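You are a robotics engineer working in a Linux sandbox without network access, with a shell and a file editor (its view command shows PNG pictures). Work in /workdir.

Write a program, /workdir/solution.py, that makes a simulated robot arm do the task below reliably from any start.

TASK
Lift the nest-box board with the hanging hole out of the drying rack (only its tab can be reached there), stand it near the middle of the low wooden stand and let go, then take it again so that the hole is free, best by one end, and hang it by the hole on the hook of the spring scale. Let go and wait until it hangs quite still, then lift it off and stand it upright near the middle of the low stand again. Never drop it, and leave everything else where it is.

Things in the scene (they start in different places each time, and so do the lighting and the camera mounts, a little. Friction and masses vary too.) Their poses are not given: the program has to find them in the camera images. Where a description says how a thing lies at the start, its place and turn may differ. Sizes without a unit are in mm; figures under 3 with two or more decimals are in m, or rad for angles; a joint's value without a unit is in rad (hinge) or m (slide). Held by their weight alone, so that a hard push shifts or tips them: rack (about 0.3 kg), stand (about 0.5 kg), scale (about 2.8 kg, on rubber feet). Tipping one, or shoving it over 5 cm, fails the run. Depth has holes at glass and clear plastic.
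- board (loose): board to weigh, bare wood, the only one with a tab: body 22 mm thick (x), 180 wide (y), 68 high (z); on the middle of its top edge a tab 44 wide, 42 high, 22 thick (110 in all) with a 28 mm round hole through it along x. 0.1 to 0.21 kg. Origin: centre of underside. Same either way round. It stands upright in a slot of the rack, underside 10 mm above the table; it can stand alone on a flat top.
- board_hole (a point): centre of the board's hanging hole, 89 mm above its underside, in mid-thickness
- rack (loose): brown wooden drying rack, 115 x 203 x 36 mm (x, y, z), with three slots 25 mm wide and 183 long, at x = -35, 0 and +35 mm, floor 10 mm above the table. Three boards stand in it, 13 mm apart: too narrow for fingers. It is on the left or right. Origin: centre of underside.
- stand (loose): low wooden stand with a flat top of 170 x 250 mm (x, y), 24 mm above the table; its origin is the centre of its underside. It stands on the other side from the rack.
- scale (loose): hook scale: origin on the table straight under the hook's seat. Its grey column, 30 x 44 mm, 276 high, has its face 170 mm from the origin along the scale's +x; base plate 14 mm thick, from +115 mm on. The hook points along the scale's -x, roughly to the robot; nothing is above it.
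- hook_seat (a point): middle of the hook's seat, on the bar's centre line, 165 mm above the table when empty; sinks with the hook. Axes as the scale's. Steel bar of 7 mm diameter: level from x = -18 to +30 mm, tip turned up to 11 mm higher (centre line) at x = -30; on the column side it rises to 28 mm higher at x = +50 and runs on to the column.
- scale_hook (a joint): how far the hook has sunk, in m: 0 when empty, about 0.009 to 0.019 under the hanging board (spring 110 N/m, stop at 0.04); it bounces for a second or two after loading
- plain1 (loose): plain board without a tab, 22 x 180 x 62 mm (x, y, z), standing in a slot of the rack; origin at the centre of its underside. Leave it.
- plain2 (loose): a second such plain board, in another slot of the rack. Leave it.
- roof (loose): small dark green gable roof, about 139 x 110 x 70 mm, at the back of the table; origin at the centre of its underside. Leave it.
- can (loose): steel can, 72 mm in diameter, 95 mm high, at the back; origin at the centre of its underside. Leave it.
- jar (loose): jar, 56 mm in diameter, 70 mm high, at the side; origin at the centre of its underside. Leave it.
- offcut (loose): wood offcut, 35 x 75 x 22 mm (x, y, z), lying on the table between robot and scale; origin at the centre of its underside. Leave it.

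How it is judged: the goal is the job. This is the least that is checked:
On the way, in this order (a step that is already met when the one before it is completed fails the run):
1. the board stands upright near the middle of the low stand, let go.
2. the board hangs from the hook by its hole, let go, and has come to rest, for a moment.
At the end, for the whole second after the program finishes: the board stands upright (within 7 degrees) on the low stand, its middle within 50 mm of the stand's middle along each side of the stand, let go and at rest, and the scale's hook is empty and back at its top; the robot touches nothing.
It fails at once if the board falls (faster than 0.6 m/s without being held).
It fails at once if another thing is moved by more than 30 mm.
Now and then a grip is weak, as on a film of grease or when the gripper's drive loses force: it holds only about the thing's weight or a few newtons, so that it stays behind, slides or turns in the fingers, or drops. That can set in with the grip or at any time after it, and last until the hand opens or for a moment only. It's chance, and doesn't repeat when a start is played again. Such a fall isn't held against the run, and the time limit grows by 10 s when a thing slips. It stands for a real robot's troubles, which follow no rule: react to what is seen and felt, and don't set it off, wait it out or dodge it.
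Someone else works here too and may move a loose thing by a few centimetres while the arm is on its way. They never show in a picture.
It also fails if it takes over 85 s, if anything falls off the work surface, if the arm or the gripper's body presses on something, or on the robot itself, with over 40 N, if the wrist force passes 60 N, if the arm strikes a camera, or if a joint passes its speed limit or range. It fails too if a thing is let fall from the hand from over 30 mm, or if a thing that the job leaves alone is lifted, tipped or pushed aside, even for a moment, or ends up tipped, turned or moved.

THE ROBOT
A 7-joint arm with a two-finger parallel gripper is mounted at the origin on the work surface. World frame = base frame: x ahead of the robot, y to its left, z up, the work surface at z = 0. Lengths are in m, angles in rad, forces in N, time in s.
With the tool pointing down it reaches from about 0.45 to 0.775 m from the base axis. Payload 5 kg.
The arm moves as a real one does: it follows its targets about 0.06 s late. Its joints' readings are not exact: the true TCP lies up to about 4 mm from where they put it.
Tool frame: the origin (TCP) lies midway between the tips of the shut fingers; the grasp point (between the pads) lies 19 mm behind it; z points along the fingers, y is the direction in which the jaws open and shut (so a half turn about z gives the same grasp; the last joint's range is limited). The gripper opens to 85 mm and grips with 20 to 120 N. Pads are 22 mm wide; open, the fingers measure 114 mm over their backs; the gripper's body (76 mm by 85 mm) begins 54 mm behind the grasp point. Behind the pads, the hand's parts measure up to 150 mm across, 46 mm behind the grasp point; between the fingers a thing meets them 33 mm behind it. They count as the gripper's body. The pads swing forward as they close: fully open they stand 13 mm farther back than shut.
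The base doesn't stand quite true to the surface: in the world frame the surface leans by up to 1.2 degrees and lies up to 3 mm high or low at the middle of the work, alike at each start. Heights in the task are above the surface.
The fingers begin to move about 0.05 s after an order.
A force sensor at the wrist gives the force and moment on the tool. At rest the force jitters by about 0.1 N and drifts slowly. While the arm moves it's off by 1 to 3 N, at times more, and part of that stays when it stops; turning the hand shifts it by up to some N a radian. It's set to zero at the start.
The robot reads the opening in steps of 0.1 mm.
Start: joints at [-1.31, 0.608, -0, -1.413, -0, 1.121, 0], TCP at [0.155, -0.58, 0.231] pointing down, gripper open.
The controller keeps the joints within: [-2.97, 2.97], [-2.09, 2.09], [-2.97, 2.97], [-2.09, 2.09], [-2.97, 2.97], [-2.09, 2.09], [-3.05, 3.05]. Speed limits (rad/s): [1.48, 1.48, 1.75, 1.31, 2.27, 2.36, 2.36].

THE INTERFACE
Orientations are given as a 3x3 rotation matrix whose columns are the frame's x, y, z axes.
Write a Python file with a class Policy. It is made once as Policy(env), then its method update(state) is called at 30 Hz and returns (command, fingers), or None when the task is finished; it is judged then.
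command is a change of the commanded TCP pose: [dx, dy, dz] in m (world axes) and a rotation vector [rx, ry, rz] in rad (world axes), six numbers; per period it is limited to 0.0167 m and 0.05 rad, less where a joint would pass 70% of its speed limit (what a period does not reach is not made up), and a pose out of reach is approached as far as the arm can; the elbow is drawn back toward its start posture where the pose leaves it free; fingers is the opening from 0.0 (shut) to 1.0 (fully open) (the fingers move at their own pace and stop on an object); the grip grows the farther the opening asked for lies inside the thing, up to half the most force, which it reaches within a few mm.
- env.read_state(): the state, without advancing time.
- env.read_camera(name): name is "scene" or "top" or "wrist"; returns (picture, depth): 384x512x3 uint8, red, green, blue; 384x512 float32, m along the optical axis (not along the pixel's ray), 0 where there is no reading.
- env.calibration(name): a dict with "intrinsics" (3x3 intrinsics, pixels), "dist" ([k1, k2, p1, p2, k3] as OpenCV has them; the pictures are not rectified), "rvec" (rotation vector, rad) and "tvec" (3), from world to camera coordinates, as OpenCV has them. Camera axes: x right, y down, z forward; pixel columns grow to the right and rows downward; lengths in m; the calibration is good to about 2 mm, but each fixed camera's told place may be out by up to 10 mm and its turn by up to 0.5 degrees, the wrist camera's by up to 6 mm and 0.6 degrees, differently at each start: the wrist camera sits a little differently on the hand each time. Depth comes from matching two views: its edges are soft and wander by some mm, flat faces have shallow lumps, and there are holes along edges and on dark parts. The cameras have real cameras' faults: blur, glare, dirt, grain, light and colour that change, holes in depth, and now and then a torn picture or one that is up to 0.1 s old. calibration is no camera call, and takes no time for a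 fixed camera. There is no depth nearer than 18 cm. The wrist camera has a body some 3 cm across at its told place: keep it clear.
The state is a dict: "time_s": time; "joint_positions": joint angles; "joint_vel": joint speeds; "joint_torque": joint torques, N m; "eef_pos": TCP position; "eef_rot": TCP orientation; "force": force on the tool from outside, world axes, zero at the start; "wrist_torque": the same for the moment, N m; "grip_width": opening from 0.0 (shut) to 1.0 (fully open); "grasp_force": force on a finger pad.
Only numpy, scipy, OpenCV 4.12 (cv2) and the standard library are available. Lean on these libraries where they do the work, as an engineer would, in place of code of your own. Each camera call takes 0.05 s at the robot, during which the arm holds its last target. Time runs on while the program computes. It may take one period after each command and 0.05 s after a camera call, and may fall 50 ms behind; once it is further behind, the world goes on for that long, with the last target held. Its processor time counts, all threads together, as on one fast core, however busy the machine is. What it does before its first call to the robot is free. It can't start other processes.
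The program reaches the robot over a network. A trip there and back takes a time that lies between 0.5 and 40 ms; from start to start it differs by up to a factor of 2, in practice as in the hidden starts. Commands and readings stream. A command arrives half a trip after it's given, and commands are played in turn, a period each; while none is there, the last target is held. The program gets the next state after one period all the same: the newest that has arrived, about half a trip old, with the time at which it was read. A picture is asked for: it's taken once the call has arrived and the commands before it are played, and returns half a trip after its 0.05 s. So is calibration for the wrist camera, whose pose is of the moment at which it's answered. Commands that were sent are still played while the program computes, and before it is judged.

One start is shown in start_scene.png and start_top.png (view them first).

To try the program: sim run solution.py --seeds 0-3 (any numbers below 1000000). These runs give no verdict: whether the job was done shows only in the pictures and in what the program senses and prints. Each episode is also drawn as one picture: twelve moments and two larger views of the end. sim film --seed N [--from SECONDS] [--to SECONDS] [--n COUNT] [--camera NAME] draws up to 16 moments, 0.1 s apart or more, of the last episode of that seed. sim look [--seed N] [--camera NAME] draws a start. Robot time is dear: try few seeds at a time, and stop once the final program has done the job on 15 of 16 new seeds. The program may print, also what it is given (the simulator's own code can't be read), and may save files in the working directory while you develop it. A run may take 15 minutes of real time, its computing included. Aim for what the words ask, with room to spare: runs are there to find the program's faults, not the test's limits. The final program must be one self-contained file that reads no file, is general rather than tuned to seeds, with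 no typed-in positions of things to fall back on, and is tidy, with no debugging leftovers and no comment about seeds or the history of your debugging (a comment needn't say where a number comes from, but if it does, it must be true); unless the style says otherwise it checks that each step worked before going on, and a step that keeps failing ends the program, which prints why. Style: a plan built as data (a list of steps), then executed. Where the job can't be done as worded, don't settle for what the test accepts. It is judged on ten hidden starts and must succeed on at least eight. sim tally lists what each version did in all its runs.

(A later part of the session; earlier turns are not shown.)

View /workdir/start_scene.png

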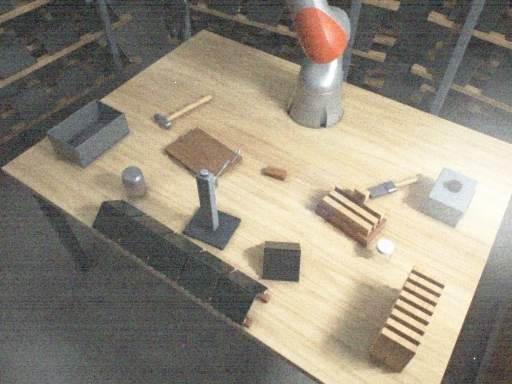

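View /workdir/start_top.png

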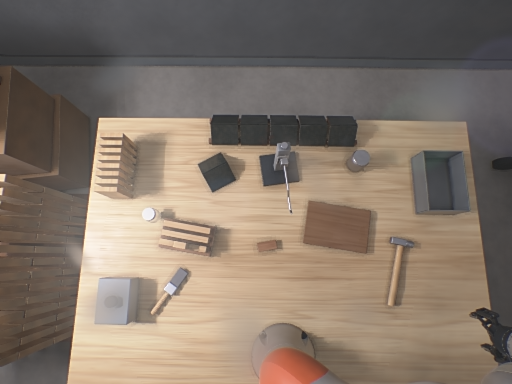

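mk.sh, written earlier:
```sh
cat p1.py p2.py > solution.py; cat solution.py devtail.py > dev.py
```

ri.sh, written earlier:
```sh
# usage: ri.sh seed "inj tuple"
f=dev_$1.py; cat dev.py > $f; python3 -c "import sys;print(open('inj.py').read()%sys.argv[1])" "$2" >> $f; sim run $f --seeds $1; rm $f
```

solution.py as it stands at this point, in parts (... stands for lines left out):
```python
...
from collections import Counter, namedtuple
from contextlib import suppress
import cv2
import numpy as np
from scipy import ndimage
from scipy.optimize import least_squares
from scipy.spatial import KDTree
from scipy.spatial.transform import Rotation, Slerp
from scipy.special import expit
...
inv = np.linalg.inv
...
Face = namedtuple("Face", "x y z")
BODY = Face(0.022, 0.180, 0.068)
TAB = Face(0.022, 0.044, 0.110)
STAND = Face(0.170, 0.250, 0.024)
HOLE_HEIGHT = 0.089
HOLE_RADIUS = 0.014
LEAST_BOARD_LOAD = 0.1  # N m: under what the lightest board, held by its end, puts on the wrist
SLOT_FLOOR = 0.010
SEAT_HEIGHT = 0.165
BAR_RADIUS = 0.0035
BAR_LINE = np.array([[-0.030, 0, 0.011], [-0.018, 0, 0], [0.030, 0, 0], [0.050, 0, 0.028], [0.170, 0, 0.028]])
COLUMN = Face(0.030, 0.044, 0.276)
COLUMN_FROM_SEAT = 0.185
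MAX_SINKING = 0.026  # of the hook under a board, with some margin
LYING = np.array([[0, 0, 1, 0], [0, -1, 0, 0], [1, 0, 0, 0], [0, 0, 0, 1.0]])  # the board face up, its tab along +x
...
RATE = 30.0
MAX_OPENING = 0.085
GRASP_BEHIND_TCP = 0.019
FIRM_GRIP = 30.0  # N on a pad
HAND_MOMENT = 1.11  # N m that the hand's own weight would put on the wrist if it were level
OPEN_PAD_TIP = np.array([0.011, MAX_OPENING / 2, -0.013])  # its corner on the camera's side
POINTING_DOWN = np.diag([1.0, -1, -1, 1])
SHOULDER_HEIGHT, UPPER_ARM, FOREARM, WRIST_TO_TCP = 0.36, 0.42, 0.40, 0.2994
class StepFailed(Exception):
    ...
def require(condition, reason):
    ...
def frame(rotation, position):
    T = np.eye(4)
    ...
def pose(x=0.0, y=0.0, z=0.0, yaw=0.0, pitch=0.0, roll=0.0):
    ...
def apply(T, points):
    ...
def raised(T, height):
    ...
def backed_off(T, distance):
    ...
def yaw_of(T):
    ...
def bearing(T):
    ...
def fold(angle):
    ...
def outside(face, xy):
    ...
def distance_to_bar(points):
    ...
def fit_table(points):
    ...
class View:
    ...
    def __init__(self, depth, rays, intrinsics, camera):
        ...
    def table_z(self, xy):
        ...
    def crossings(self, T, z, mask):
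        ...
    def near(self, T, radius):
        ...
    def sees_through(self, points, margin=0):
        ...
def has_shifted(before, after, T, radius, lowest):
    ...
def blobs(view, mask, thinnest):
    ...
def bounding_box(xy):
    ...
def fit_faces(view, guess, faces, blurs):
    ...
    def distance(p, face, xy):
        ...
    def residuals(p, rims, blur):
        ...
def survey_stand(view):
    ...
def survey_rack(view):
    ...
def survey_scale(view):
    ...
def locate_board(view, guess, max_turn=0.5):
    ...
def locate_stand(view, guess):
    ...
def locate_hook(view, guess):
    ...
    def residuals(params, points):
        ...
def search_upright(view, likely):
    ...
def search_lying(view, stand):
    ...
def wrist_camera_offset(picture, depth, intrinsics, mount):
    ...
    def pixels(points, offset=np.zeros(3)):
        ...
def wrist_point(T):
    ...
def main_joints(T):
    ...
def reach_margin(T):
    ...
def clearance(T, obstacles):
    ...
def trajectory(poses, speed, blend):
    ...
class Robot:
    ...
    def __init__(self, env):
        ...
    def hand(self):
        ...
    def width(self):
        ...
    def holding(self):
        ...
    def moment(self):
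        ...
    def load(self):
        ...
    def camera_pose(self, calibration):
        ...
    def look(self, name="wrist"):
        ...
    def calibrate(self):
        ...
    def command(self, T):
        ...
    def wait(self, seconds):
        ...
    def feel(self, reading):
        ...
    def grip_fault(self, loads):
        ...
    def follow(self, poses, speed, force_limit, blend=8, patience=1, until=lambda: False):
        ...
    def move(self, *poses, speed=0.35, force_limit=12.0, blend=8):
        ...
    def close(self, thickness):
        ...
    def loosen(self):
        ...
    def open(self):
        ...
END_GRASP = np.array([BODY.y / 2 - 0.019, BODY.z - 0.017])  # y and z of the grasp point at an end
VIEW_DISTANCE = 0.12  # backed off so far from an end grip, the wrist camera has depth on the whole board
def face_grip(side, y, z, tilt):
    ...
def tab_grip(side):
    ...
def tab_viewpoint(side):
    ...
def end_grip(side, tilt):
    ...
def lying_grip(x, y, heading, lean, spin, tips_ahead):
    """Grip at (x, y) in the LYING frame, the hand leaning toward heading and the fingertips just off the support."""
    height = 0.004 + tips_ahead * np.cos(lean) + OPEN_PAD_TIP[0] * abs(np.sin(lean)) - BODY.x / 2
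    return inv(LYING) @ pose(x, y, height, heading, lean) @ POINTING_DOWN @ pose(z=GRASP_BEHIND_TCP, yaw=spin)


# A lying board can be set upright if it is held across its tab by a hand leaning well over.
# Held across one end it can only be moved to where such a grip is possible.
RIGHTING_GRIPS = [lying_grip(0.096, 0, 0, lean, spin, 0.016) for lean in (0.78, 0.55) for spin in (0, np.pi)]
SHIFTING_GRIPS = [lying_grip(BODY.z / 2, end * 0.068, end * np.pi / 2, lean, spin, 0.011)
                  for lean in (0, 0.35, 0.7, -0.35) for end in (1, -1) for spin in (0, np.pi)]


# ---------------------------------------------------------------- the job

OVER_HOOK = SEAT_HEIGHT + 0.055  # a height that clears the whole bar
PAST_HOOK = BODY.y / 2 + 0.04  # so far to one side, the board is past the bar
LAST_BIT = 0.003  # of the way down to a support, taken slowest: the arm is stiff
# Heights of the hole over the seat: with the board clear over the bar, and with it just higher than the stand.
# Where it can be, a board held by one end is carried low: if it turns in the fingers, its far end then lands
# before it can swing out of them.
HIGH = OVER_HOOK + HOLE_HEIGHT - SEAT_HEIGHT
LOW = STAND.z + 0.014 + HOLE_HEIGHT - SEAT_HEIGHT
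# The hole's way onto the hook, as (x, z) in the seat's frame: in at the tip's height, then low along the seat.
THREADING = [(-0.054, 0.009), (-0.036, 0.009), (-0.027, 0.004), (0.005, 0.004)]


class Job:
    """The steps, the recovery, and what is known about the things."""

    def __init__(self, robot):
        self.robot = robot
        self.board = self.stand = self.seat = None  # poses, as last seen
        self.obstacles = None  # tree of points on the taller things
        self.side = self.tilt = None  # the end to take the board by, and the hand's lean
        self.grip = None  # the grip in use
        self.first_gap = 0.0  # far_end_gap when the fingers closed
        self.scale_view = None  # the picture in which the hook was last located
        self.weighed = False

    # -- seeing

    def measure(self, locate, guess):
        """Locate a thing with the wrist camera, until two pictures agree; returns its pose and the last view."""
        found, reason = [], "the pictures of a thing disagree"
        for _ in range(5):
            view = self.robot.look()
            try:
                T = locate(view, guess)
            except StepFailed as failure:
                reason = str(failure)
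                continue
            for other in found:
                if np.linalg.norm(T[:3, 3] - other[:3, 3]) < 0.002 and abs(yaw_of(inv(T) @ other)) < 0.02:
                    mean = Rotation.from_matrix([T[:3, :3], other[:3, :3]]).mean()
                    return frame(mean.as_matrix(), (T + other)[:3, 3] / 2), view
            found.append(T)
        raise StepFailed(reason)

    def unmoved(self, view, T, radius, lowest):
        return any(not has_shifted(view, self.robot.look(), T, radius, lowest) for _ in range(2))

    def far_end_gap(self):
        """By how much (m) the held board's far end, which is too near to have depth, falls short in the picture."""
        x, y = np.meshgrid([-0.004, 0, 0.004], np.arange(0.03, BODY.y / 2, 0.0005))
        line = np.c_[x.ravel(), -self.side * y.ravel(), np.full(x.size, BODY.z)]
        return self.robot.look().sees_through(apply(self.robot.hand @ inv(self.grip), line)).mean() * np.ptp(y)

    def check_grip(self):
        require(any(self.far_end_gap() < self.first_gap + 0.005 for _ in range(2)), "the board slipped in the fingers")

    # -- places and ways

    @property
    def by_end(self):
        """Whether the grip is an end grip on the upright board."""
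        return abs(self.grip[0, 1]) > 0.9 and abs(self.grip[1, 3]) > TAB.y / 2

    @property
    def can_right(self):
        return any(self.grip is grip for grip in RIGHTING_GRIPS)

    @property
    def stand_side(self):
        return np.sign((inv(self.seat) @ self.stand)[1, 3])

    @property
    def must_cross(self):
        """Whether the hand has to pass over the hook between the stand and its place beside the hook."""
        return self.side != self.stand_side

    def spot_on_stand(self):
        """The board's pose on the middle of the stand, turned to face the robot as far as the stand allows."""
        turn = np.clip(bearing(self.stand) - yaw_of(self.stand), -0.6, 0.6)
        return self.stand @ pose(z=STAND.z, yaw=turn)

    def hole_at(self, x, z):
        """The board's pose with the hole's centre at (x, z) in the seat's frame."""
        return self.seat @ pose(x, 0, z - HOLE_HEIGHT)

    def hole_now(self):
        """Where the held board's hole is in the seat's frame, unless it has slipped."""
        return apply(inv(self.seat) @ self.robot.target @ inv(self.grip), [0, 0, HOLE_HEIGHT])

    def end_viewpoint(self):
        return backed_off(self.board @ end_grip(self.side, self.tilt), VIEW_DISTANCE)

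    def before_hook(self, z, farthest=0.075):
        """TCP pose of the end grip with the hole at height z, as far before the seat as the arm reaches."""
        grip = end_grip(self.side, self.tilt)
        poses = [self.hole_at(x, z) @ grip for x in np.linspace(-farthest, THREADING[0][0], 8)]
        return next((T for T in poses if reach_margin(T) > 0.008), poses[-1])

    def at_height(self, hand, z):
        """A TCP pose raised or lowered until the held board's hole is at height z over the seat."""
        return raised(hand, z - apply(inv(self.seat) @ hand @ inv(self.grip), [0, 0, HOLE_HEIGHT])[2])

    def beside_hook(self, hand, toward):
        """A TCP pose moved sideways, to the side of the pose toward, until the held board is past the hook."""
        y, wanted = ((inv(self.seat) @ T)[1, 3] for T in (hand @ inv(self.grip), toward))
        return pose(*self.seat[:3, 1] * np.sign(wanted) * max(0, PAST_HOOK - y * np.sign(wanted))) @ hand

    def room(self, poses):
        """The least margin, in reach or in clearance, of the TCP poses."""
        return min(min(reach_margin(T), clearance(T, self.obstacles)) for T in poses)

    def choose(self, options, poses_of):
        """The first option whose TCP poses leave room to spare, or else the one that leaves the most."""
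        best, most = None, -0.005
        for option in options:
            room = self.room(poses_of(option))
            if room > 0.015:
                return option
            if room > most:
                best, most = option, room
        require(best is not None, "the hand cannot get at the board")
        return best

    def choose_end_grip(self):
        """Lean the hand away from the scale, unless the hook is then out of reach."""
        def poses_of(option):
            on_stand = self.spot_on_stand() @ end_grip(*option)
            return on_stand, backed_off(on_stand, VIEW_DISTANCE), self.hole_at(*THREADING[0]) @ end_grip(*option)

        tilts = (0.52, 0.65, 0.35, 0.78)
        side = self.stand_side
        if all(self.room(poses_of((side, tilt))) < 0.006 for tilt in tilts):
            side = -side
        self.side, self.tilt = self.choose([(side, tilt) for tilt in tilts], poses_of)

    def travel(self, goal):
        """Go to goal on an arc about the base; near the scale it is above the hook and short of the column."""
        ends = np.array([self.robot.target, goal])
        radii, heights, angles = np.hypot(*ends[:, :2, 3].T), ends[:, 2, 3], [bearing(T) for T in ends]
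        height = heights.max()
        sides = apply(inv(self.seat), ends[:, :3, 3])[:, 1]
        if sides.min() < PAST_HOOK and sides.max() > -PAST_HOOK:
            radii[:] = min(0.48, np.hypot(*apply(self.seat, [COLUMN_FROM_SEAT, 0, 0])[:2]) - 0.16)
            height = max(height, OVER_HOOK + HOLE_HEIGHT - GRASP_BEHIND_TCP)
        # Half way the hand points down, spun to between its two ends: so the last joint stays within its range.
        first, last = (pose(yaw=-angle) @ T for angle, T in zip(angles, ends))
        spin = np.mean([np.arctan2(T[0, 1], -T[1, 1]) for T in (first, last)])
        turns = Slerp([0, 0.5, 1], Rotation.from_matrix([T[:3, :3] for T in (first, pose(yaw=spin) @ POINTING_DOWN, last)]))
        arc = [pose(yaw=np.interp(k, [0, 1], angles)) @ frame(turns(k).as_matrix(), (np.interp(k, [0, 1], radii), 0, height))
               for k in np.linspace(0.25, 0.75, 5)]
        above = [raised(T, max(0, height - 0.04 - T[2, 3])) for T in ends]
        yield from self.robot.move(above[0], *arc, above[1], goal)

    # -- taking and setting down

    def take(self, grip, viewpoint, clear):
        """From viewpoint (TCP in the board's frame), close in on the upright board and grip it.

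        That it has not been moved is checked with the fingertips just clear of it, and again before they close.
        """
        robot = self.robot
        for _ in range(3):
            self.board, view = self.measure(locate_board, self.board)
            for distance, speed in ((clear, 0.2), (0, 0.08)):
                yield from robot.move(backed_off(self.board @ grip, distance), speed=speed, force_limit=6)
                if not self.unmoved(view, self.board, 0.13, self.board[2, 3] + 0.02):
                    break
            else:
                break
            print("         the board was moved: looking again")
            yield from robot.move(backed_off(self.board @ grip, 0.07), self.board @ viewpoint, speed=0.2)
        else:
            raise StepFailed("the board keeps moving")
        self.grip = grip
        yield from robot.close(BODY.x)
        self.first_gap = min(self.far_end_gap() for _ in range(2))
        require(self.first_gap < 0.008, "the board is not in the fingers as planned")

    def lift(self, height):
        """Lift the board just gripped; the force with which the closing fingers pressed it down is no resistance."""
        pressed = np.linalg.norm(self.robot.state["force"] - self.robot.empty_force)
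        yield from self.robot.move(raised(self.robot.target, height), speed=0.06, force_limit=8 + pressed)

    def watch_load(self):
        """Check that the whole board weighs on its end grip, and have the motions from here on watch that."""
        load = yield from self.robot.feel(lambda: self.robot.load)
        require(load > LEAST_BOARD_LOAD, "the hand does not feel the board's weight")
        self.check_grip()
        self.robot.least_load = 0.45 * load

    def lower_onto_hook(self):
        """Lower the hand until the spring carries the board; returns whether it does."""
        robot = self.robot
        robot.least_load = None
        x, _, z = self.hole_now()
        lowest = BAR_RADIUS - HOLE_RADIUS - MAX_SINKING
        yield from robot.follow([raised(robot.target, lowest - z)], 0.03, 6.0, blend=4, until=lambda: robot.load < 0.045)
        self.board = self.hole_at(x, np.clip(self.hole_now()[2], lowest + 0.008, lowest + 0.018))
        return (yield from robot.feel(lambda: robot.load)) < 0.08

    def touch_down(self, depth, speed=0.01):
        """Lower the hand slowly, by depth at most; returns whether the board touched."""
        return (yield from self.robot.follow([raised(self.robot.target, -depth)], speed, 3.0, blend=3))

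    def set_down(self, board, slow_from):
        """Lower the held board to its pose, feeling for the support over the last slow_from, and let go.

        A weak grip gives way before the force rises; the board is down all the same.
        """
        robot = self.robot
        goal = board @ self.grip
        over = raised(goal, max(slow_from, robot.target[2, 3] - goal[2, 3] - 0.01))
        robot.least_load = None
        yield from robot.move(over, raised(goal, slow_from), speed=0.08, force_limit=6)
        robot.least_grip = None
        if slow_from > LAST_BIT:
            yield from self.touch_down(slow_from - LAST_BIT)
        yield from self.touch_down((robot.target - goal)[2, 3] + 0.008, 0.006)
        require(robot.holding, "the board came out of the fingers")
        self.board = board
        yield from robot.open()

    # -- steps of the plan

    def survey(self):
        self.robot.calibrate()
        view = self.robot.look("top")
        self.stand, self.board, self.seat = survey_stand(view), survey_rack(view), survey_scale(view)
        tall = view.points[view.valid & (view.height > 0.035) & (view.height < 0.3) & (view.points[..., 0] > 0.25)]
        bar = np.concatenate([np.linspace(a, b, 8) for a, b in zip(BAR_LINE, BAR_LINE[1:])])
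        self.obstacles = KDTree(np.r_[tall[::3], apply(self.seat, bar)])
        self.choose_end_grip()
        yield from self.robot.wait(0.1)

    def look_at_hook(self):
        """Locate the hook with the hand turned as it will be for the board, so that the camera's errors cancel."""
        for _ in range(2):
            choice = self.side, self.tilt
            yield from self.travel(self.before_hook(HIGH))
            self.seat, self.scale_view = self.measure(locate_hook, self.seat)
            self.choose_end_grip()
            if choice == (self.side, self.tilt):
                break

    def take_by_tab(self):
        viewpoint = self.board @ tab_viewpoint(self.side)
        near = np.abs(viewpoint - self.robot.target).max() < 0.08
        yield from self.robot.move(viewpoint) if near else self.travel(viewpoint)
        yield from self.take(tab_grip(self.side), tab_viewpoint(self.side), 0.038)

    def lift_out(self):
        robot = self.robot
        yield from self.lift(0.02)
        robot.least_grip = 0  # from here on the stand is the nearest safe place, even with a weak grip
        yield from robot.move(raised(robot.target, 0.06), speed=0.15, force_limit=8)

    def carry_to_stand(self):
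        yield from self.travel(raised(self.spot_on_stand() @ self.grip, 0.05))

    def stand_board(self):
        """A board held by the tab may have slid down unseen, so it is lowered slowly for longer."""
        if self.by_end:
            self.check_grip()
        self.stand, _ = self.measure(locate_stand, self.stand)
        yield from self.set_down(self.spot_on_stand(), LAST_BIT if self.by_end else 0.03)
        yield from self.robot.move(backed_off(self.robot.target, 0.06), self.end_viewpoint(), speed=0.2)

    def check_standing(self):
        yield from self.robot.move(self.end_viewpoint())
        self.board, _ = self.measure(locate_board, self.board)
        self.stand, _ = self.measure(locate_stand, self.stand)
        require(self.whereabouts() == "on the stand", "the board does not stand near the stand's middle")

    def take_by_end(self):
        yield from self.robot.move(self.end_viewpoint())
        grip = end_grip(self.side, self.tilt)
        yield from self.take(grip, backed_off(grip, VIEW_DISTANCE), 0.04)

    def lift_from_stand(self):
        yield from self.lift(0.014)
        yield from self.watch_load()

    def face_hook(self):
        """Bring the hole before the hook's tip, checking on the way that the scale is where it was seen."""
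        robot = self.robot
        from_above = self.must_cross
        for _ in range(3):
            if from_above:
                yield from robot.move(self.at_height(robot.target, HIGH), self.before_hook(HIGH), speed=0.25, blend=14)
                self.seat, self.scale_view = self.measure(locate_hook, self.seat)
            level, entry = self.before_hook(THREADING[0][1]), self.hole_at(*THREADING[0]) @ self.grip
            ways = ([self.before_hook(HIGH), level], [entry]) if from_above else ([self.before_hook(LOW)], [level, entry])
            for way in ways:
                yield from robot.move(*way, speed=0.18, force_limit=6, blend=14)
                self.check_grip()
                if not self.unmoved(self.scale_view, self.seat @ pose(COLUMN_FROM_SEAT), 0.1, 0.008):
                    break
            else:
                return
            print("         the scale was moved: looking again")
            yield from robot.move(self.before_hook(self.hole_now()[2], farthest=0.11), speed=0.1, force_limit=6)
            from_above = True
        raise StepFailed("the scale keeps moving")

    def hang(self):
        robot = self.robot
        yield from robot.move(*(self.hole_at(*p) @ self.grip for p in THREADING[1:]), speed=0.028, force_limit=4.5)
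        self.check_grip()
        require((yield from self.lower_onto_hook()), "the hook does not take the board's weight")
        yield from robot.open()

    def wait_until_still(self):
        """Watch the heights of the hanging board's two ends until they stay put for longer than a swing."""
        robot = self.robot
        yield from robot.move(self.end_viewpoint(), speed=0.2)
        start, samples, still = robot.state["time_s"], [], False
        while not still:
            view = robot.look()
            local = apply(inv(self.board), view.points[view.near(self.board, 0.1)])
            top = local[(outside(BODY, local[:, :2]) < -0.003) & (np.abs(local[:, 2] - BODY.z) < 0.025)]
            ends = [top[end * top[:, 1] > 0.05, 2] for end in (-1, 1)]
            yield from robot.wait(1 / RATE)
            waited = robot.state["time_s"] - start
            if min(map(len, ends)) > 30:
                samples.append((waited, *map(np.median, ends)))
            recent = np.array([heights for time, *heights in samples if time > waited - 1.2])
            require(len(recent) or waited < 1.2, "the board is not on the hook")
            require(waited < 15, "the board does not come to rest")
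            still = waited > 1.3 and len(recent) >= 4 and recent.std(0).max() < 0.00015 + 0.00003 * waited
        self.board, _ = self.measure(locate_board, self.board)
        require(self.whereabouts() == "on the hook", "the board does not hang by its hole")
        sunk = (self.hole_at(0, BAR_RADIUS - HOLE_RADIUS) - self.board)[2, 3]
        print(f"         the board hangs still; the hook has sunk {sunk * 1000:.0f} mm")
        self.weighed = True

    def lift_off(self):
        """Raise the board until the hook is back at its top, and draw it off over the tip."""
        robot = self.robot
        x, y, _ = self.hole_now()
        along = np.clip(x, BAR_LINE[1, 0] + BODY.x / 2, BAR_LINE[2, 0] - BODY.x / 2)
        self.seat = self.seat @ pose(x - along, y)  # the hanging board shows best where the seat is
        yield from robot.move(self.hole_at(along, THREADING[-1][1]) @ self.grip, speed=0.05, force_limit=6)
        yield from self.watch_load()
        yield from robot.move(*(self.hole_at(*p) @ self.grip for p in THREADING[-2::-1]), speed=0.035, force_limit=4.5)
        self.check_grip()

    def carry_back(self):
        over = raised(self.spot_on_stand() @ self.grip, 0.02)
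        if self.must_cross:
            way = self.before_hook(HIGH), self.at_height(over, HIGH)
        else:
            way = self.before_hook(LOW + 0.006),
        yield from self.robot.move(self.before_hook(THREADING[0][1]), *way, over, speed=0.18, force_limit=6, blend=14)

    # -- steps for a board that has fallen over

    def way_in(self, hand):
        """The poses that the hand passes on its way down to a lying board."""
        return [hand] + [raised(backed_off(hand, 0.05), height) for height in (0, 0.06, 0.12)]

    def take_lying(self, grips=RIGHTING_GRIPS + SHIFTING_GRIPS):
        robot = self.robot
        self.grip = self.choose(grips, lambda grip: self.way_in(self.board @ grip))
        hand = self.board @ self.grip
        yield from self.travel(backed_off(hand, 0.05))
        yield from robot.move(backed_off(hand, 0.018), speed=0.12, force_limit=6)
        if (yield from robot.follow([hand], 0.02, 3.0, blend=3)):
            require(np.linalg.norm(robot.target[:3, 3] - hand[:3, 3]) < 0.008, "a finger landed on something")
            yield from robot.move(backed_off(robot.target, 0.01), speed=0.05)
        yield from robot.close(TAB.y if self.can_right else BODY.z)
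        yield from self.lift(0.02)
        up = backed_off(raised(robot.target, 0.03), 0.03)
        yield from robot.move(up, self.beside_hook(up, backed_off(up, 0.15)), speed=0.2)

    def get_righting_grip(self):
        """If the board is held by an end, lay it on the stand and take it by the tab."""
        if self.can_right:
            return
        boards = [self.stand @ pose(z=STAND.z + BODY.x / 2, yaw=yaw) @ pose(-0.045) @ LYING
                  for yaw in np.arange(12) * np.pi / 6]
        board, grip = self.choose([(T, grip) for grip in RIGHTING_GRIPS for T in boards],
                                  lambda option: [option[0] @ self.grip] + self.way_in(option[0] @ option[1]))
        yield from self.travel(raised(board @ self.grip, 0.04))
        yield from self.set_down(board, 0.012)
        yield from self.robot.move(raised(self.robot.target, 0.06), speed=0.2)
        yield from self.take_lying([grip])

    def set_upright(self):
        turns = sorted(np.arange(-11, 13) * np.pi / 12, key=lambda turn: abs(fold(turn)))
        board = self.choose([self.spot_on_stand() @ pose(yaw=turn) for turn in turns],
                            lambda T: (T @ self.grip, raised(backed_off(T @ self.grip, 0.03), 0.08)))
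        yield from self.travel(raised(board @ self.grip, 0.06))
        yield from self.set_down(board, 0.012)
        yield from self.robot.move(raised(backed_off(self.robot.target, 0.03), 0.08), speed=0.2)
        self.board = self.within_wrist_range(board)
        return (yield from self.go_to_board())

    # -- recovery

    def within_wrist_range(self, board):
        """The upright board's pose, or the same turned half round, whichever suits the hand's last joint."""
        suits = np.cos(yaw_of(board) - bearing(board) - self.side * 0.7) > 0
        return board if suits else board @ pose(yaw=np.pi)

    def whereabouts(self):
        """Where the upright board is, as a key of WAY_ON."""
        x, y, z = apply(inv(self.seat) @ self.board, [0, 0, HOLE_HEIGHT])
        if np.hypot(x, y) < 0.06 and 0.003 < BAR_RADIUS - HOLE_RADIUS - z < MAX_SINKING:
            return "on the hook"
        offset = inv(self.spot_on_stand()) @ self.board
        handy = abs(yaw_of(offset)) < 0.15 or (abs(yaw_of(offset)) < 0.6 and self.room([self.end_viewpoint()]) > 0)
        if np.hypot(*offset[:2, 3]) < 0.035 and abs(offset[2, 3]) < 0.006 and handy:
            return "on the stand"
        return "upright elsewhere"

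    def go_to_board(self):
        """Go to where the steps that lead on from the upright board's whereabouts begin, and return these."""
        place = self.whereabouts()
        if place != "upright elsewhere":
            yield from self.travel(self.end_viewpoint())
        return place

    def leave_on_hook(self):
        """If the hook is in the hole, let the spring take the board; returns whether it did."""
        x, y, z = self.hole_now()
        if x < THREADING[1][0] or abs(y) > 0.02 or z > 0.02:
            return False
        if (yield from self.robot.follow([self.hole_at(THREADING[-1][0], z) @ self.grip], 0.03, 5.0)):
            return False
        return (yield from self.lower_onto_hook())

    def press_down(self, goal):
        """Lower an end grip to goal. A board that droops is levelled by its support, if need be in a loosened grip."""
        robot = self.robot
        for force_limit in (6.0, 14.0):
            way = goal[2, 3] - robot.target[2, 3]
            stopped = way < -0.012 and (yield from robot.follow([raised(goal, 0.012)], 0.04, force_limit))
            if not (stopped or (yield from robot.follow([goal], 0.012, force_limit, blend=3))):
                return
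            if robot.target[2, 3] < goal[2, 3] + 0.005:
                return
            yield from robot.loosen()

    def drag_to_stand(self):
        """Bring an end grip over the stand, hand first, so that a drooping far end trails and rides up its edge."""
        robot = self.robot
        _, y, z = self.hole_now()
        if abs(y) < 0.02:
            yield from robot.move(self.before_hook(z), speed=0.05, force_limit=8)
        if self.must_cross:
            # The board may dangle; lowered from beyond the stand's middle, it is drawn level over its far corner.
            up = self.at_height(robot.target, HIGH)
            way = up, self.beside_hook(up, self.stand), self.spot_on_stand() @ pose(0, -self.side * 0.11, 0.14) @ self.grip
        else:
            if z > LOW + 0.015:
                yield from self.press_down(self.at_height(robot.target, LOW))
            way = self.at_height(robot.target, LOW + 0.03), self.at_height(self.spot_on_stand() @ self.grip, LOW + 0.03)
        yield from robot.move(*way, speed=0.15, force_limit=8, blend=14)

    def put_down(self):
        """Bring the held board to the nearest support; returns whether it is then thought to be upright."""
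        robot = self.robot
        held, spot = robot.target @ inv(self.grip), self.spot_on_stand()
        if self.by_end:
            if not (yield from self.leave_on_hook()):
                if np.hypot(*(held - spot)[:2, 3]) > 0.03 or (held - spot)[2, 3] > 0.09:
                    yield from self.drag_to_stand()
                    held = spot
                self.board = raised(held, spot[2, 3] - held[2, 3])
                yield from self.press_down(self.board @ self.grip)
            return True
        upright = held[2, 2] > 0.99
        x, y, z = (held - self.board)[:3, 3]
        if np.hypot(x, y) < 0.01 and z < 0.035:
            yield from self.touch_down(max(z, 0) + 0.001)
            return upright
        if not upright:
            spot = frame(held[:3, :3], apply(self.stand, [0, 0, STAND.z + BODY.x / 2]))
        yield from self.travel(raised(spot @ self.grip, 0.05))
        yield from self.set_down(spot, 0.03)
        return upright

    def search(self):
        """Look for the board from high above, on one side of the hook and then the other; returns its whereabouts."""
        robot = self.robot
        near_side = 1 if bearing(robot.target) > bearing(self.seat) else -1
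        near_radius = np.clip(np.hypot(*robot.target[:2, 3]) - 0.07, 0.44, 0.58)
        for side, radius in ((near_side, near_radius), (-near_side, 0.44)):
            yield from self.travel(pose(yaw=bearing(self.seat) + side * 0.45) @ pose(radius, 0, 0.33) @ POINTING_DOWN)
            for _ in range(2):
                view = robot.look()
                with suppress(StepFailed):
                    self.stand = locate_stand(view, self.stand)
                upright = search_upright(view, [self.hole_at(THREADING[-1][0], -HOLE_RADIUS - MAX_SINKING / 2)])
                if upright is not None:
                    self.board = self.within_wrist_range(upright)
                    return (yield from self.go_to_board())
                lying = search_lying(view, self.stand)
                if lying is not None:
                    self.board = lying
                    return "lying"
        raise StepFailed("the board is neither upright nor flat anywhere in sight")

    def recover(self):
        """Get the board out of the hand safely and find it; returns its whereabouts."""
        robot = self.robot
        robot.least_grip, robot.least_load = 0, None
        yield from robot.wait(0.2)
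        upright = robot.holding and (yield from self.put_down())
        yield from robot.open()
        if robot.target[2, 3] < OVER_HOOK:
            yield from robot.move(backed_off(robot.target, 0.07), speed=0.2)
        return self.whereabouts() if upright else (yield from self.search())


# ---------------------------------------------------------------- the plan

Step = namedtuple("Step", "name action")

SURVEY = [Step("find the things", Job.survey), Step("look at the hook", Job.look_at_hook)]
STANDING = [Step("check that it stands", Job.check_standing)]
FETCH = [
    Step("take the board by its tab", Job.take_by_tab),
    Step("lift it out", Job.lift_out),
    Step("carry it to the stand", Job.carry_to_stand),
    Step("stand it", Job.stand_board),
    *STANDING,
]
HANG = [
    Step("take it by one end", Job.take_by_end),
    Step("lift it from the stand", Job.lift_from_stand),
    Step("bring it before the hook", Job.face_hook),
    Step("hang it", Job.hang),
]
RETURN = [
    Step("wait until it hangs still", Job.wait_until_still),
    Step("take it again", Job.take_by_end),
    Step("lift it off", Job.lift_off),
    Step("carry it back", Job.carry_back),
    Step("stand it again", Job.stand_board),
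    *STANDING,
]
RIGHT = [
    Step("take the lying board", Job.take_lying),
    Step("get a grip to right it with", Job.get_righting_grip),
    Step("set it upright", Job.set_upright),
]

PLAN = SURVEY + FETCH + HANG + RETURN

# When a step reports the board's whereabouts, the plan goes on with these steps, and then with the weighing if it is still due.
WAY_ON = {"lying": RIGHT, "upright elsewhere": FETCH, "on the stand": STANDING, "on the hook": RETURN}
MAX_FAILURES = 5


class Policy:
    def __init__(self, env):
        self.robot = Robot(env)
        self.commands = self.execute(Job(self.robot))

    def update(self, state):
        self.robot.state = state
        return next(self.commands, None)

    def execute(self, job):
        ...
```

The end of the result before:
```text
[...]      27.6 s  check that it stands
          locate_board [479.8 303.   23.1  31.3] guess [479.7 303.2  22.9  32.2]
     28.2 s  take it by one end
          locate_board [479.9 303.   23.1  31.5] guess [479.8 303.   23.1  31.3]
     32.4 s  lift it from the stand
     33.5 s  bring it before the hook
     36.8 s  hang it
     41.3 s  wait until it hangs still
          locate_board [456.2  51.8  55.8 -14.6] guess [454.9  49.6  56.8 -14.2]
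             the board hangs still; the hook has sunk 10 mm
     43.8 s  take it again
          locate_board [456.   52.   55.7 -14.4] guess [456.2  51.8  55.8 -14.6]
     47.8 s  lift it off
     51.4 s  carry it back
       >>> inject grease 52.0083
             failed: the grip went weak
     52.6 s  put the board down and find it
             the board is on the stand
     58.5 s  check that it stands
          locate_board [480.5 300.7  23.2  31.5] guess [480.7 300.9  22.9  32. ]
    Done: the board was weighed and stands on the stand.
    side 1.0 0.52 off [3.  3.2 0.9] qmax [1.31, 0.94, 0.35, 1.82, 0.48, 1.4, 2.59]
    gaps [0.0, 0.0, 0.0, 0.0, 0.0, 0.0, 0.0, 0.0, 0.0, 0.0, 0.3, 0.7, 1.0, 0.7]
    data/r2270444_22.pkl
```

```bash
cd /workdir; python3 - <<'E'
def rep(s,a,b):
    assert s.count(a)==1,(s.count(a),a);return s.replace(a,b)
s=open('p2.py').read()
s=rep(s,'''            return "on the hook"
''','''            return "on the hook"
        if x > -0.13 and abs(y) < 0.11:
            return "upright by the hook"
''')
s=rep(s,'''WAY_ON = {"lying": RIGHT, "upright elsewhere": FETCH, "on the stand": STANDING, "on the hook": RETURN}''',
'''WAY_ON = {
    "lying": RIGHT,
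    "upright by the hook": FETCH_BY_END,
    "upright elsewhere": FETCH,
    "on the stand": STANDING,
    "on the hook": RETURN,
}''')
s=rep(s,'''RIGHT = [''','''FETCH_BY_END = [
    Step("take it by one end", Job.take_by_end),
    Step("lift it", Job.lift_by_end),
    Step("bring it over the stand", Job.drag_to_stand),
    Step("stand it", Job.stand_board),
    *STANDING,
]
RIGHT = [''')
s=rep(s,'Step("lift it from the stand", Job.lift_from_stand)','Step("lift it", Job.lift_by_end)')
s=rep(s,"def lift_from_stand","def lift_by_end")
s=rep(s,"        if abs(y) < 0.02:\n            yield from robot.move(self.before_hook(z)","        if abs(y) < 0.03:\n            yield from robot.move(self.before_hook(z)")
open('p2.py','w').write(s)
E
sh mk.sh; F='^shift\|locate_stand\|^ *shift\|drawn\|1 run'
sh ri.sh 9 "('carry it back',0.0,'grease',1.3)" | grep -v "$F" | tail -n +22;  sh ri.sh 14 "('bring it before the hook',1.6,'drop',0.5)" | grep -v "$F"; sh ri.sh 15 "('carry it to the stand',2.0,'drop',0.4)" | grep -v "$F"
```

```text
     36.9 s  take it again
          locate_board [552.5   7.6  54.5  -6.3] guess [552.5   7.7  54.6  -6.3]
     40.8 s  lift it off
     44.4 s  carry it back
       >>> inject grease 44.5333
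          pad 45.0 10.3 21.86
          pad 45.0 9.4 21.88
             failed: the board turned in the fingers
     45.3 s  put the board down and find it
             the board is on the stand
     54.5 s  check that it stands
          locate_board [ 418.1 -282.7   26.   -34. ] guess [ 418.4 -283.2   26.   -34.1]
    Done: the board was weighed and stands on the stand.
    side -1.0 0.52 off [ 1.5 -2.5  2.4] qmax [1.31, 0.86, 0.59, 1.88, 0.48, 1.14, 2.31]
    gaps [0.0, 0.0, 0.0, 0.0, 0.0, 0.0, 0.0, 0.0, 1.5, 1.0, 3.0, 2.6]
    data/r2271244_23.pkl
seed 14: stopped at 95.01 s: out of time (95.01 s, 2.79 s of it while the program computed)
  peaks (forces smoothed over 0.04 s; joint_speed as a share of its limit): {'wrist_N': 23.07, 'joint_speed': 0.68}
  printed:
      0.0 s  find the things
      0.7 s  look at the hook
          locate_hook [496.  -25.8 164.  -13.6] guess [494.5 -11.5 165.  -12.4]
      3.7 s  take the board by its tab
          locate_board [ 597.6 -340.2    7.3   11.5] guess [ 598.2 -325.9   10.    10.4]
      9.8 s  lift it out
     11.7 s  carry it to the stand
     14.8 s  stand it
     21.6 s  check that it stands
          locate_board [578.6 199.7  21.7  19.1] guess [577.9 199.6  20.   19.1]
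     21.6 s  take it by one end
          locate_board [578.8 199.6  21.6  19.6] guess [578.6 199.7  21.7  19.1]
     26.1 s  lift it
     27.2 s  bring it before the hook
       >>> inject drop 28.8167
             failed: the grip went weak
     29.0 s  put the board down and find it
             the board is upright by the hook
     37.1 s  take it by one end
          locate_board [429.3   5.9  21.2 -14.9] guess [427.2  11.   18.  -15.1]
     40.4 s  lift it
     41.5 s  bring it over the stand
     44.8 s  stand it
     48.6 s  check that it stands
          locate_board [578.9 197.6  21.6  18.9] guess [578.2 197.4  21.2  18.8]
     48.6 s  take it by one end
          locate_board [578.8 197.5  21.6  18.3] guess [578.9 197.6  21.6  18.9]
     53.1 s  lift it
     54.2 s  bring it before the hook
             failed: the board slipped in the fingers
     56.3 s  put the board down and find it
             the board is on the stand
     64.6 s  check that it stands
          locate_board [580.4 197.8  21.7  19.1] guess [578.8 197.3  21.2  18.8]
     65.2 s  take it by one end
          locate_board [580.2 197.6  21.6  18.7] guess [580.4 197.8  21.7  19.1]
     69.7 s  lift it
     70.8 s  bring it before the hook
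     74.2 s  hang it
     78.8 s  wait until it hangs still
          locate_board [502.1 -25.1  49.2 -13.8] guess [500.8 -27.   50.5 -13.6]
             the board hangs still; the hook has sunk 15 mm
     81.2 s  take it again
          locate_board [502.  -24.9  49.1 -14.4] guess [502.1 -25.1  49.2 -13.8]
     85.4 s  lift it off
             failed: the grip went weak
     85.8 s  put the board down and find it
             the board is on the hook
     88.0 s  wait until it hangs still
          locate_board [502.5 -25.   49.2 -13.5] guess [500.9 -26.7  49.3 -13.6]
             the board hangs still; the hook has sunk 15 mm
     90.0 s  take it again
          locate_board [502.5 -25.1  49.  -13.4] guess [502.5 -25.   49.2 -13.5]
     94.2 s  lift it off
seed 15: stopped at 85.00 s: out of time (85.0 s, 1.41 s of it while the program computed)
  peaks (forces smoothed over 0.04 s; joint_speed as a share of its limit): {'wrist_N': 31.03, 'joint_speed': 0.56}
  printed:
      0.0 s  find the things
      0.6 s  look at the hook
          locate_hook [521.   10.4 160.8  -7.6] guess [521.1  15.2 165.   -8.4]
      3.9 s  take the board by its tab
          locate_board [423.6 390.7   4.4 -16.4] guess [426.2 400.5  10.  -16. ]
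      9.6 s  lift it out
             failed: the grip went weak
      9.9 s  put the board down and find it
             the board is upright elsewhere
     11.9 s  take the board by its tab
          locate_board [422.7 390.4   4.1 -16.2] guess [423.6 390.7   4.4 -16.4]
     15.7 s  lift it out
     17.5 s  carry it to the stand
       >>> inject drop 19.5333
             failed: the board came out of the fingers
     20.3 s  put the board down and find it
             the board is lying
     24.1 s  take the lying board
     30.9 s  get a grip to right it with
             failed: the grip went weak
     41.8 s  put the board down and find it
             the board is lying
     49.2 s  take the lying board
     57.5 s  get a grip to right it with
     57.5 s  set it upright
             failed: the hand met resistance
     63.4 s  put the board down and find it
             the board is on the stand
     70.3 s  check that it stands
          locate_board [ 444.6 -218.3   22.2  -26.7] guess [ 441.7 -217.2   20.7  -26.2]
     72.3 s  take it by one end
          locate_board [ 444.7 -218.5   22.2  -26.7] guess [ 444.6 -218.3   22.2  -26.7]
     76.7 s  lift it
     77.8 s  bring it before the hook
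     81.0 s  hang it
```

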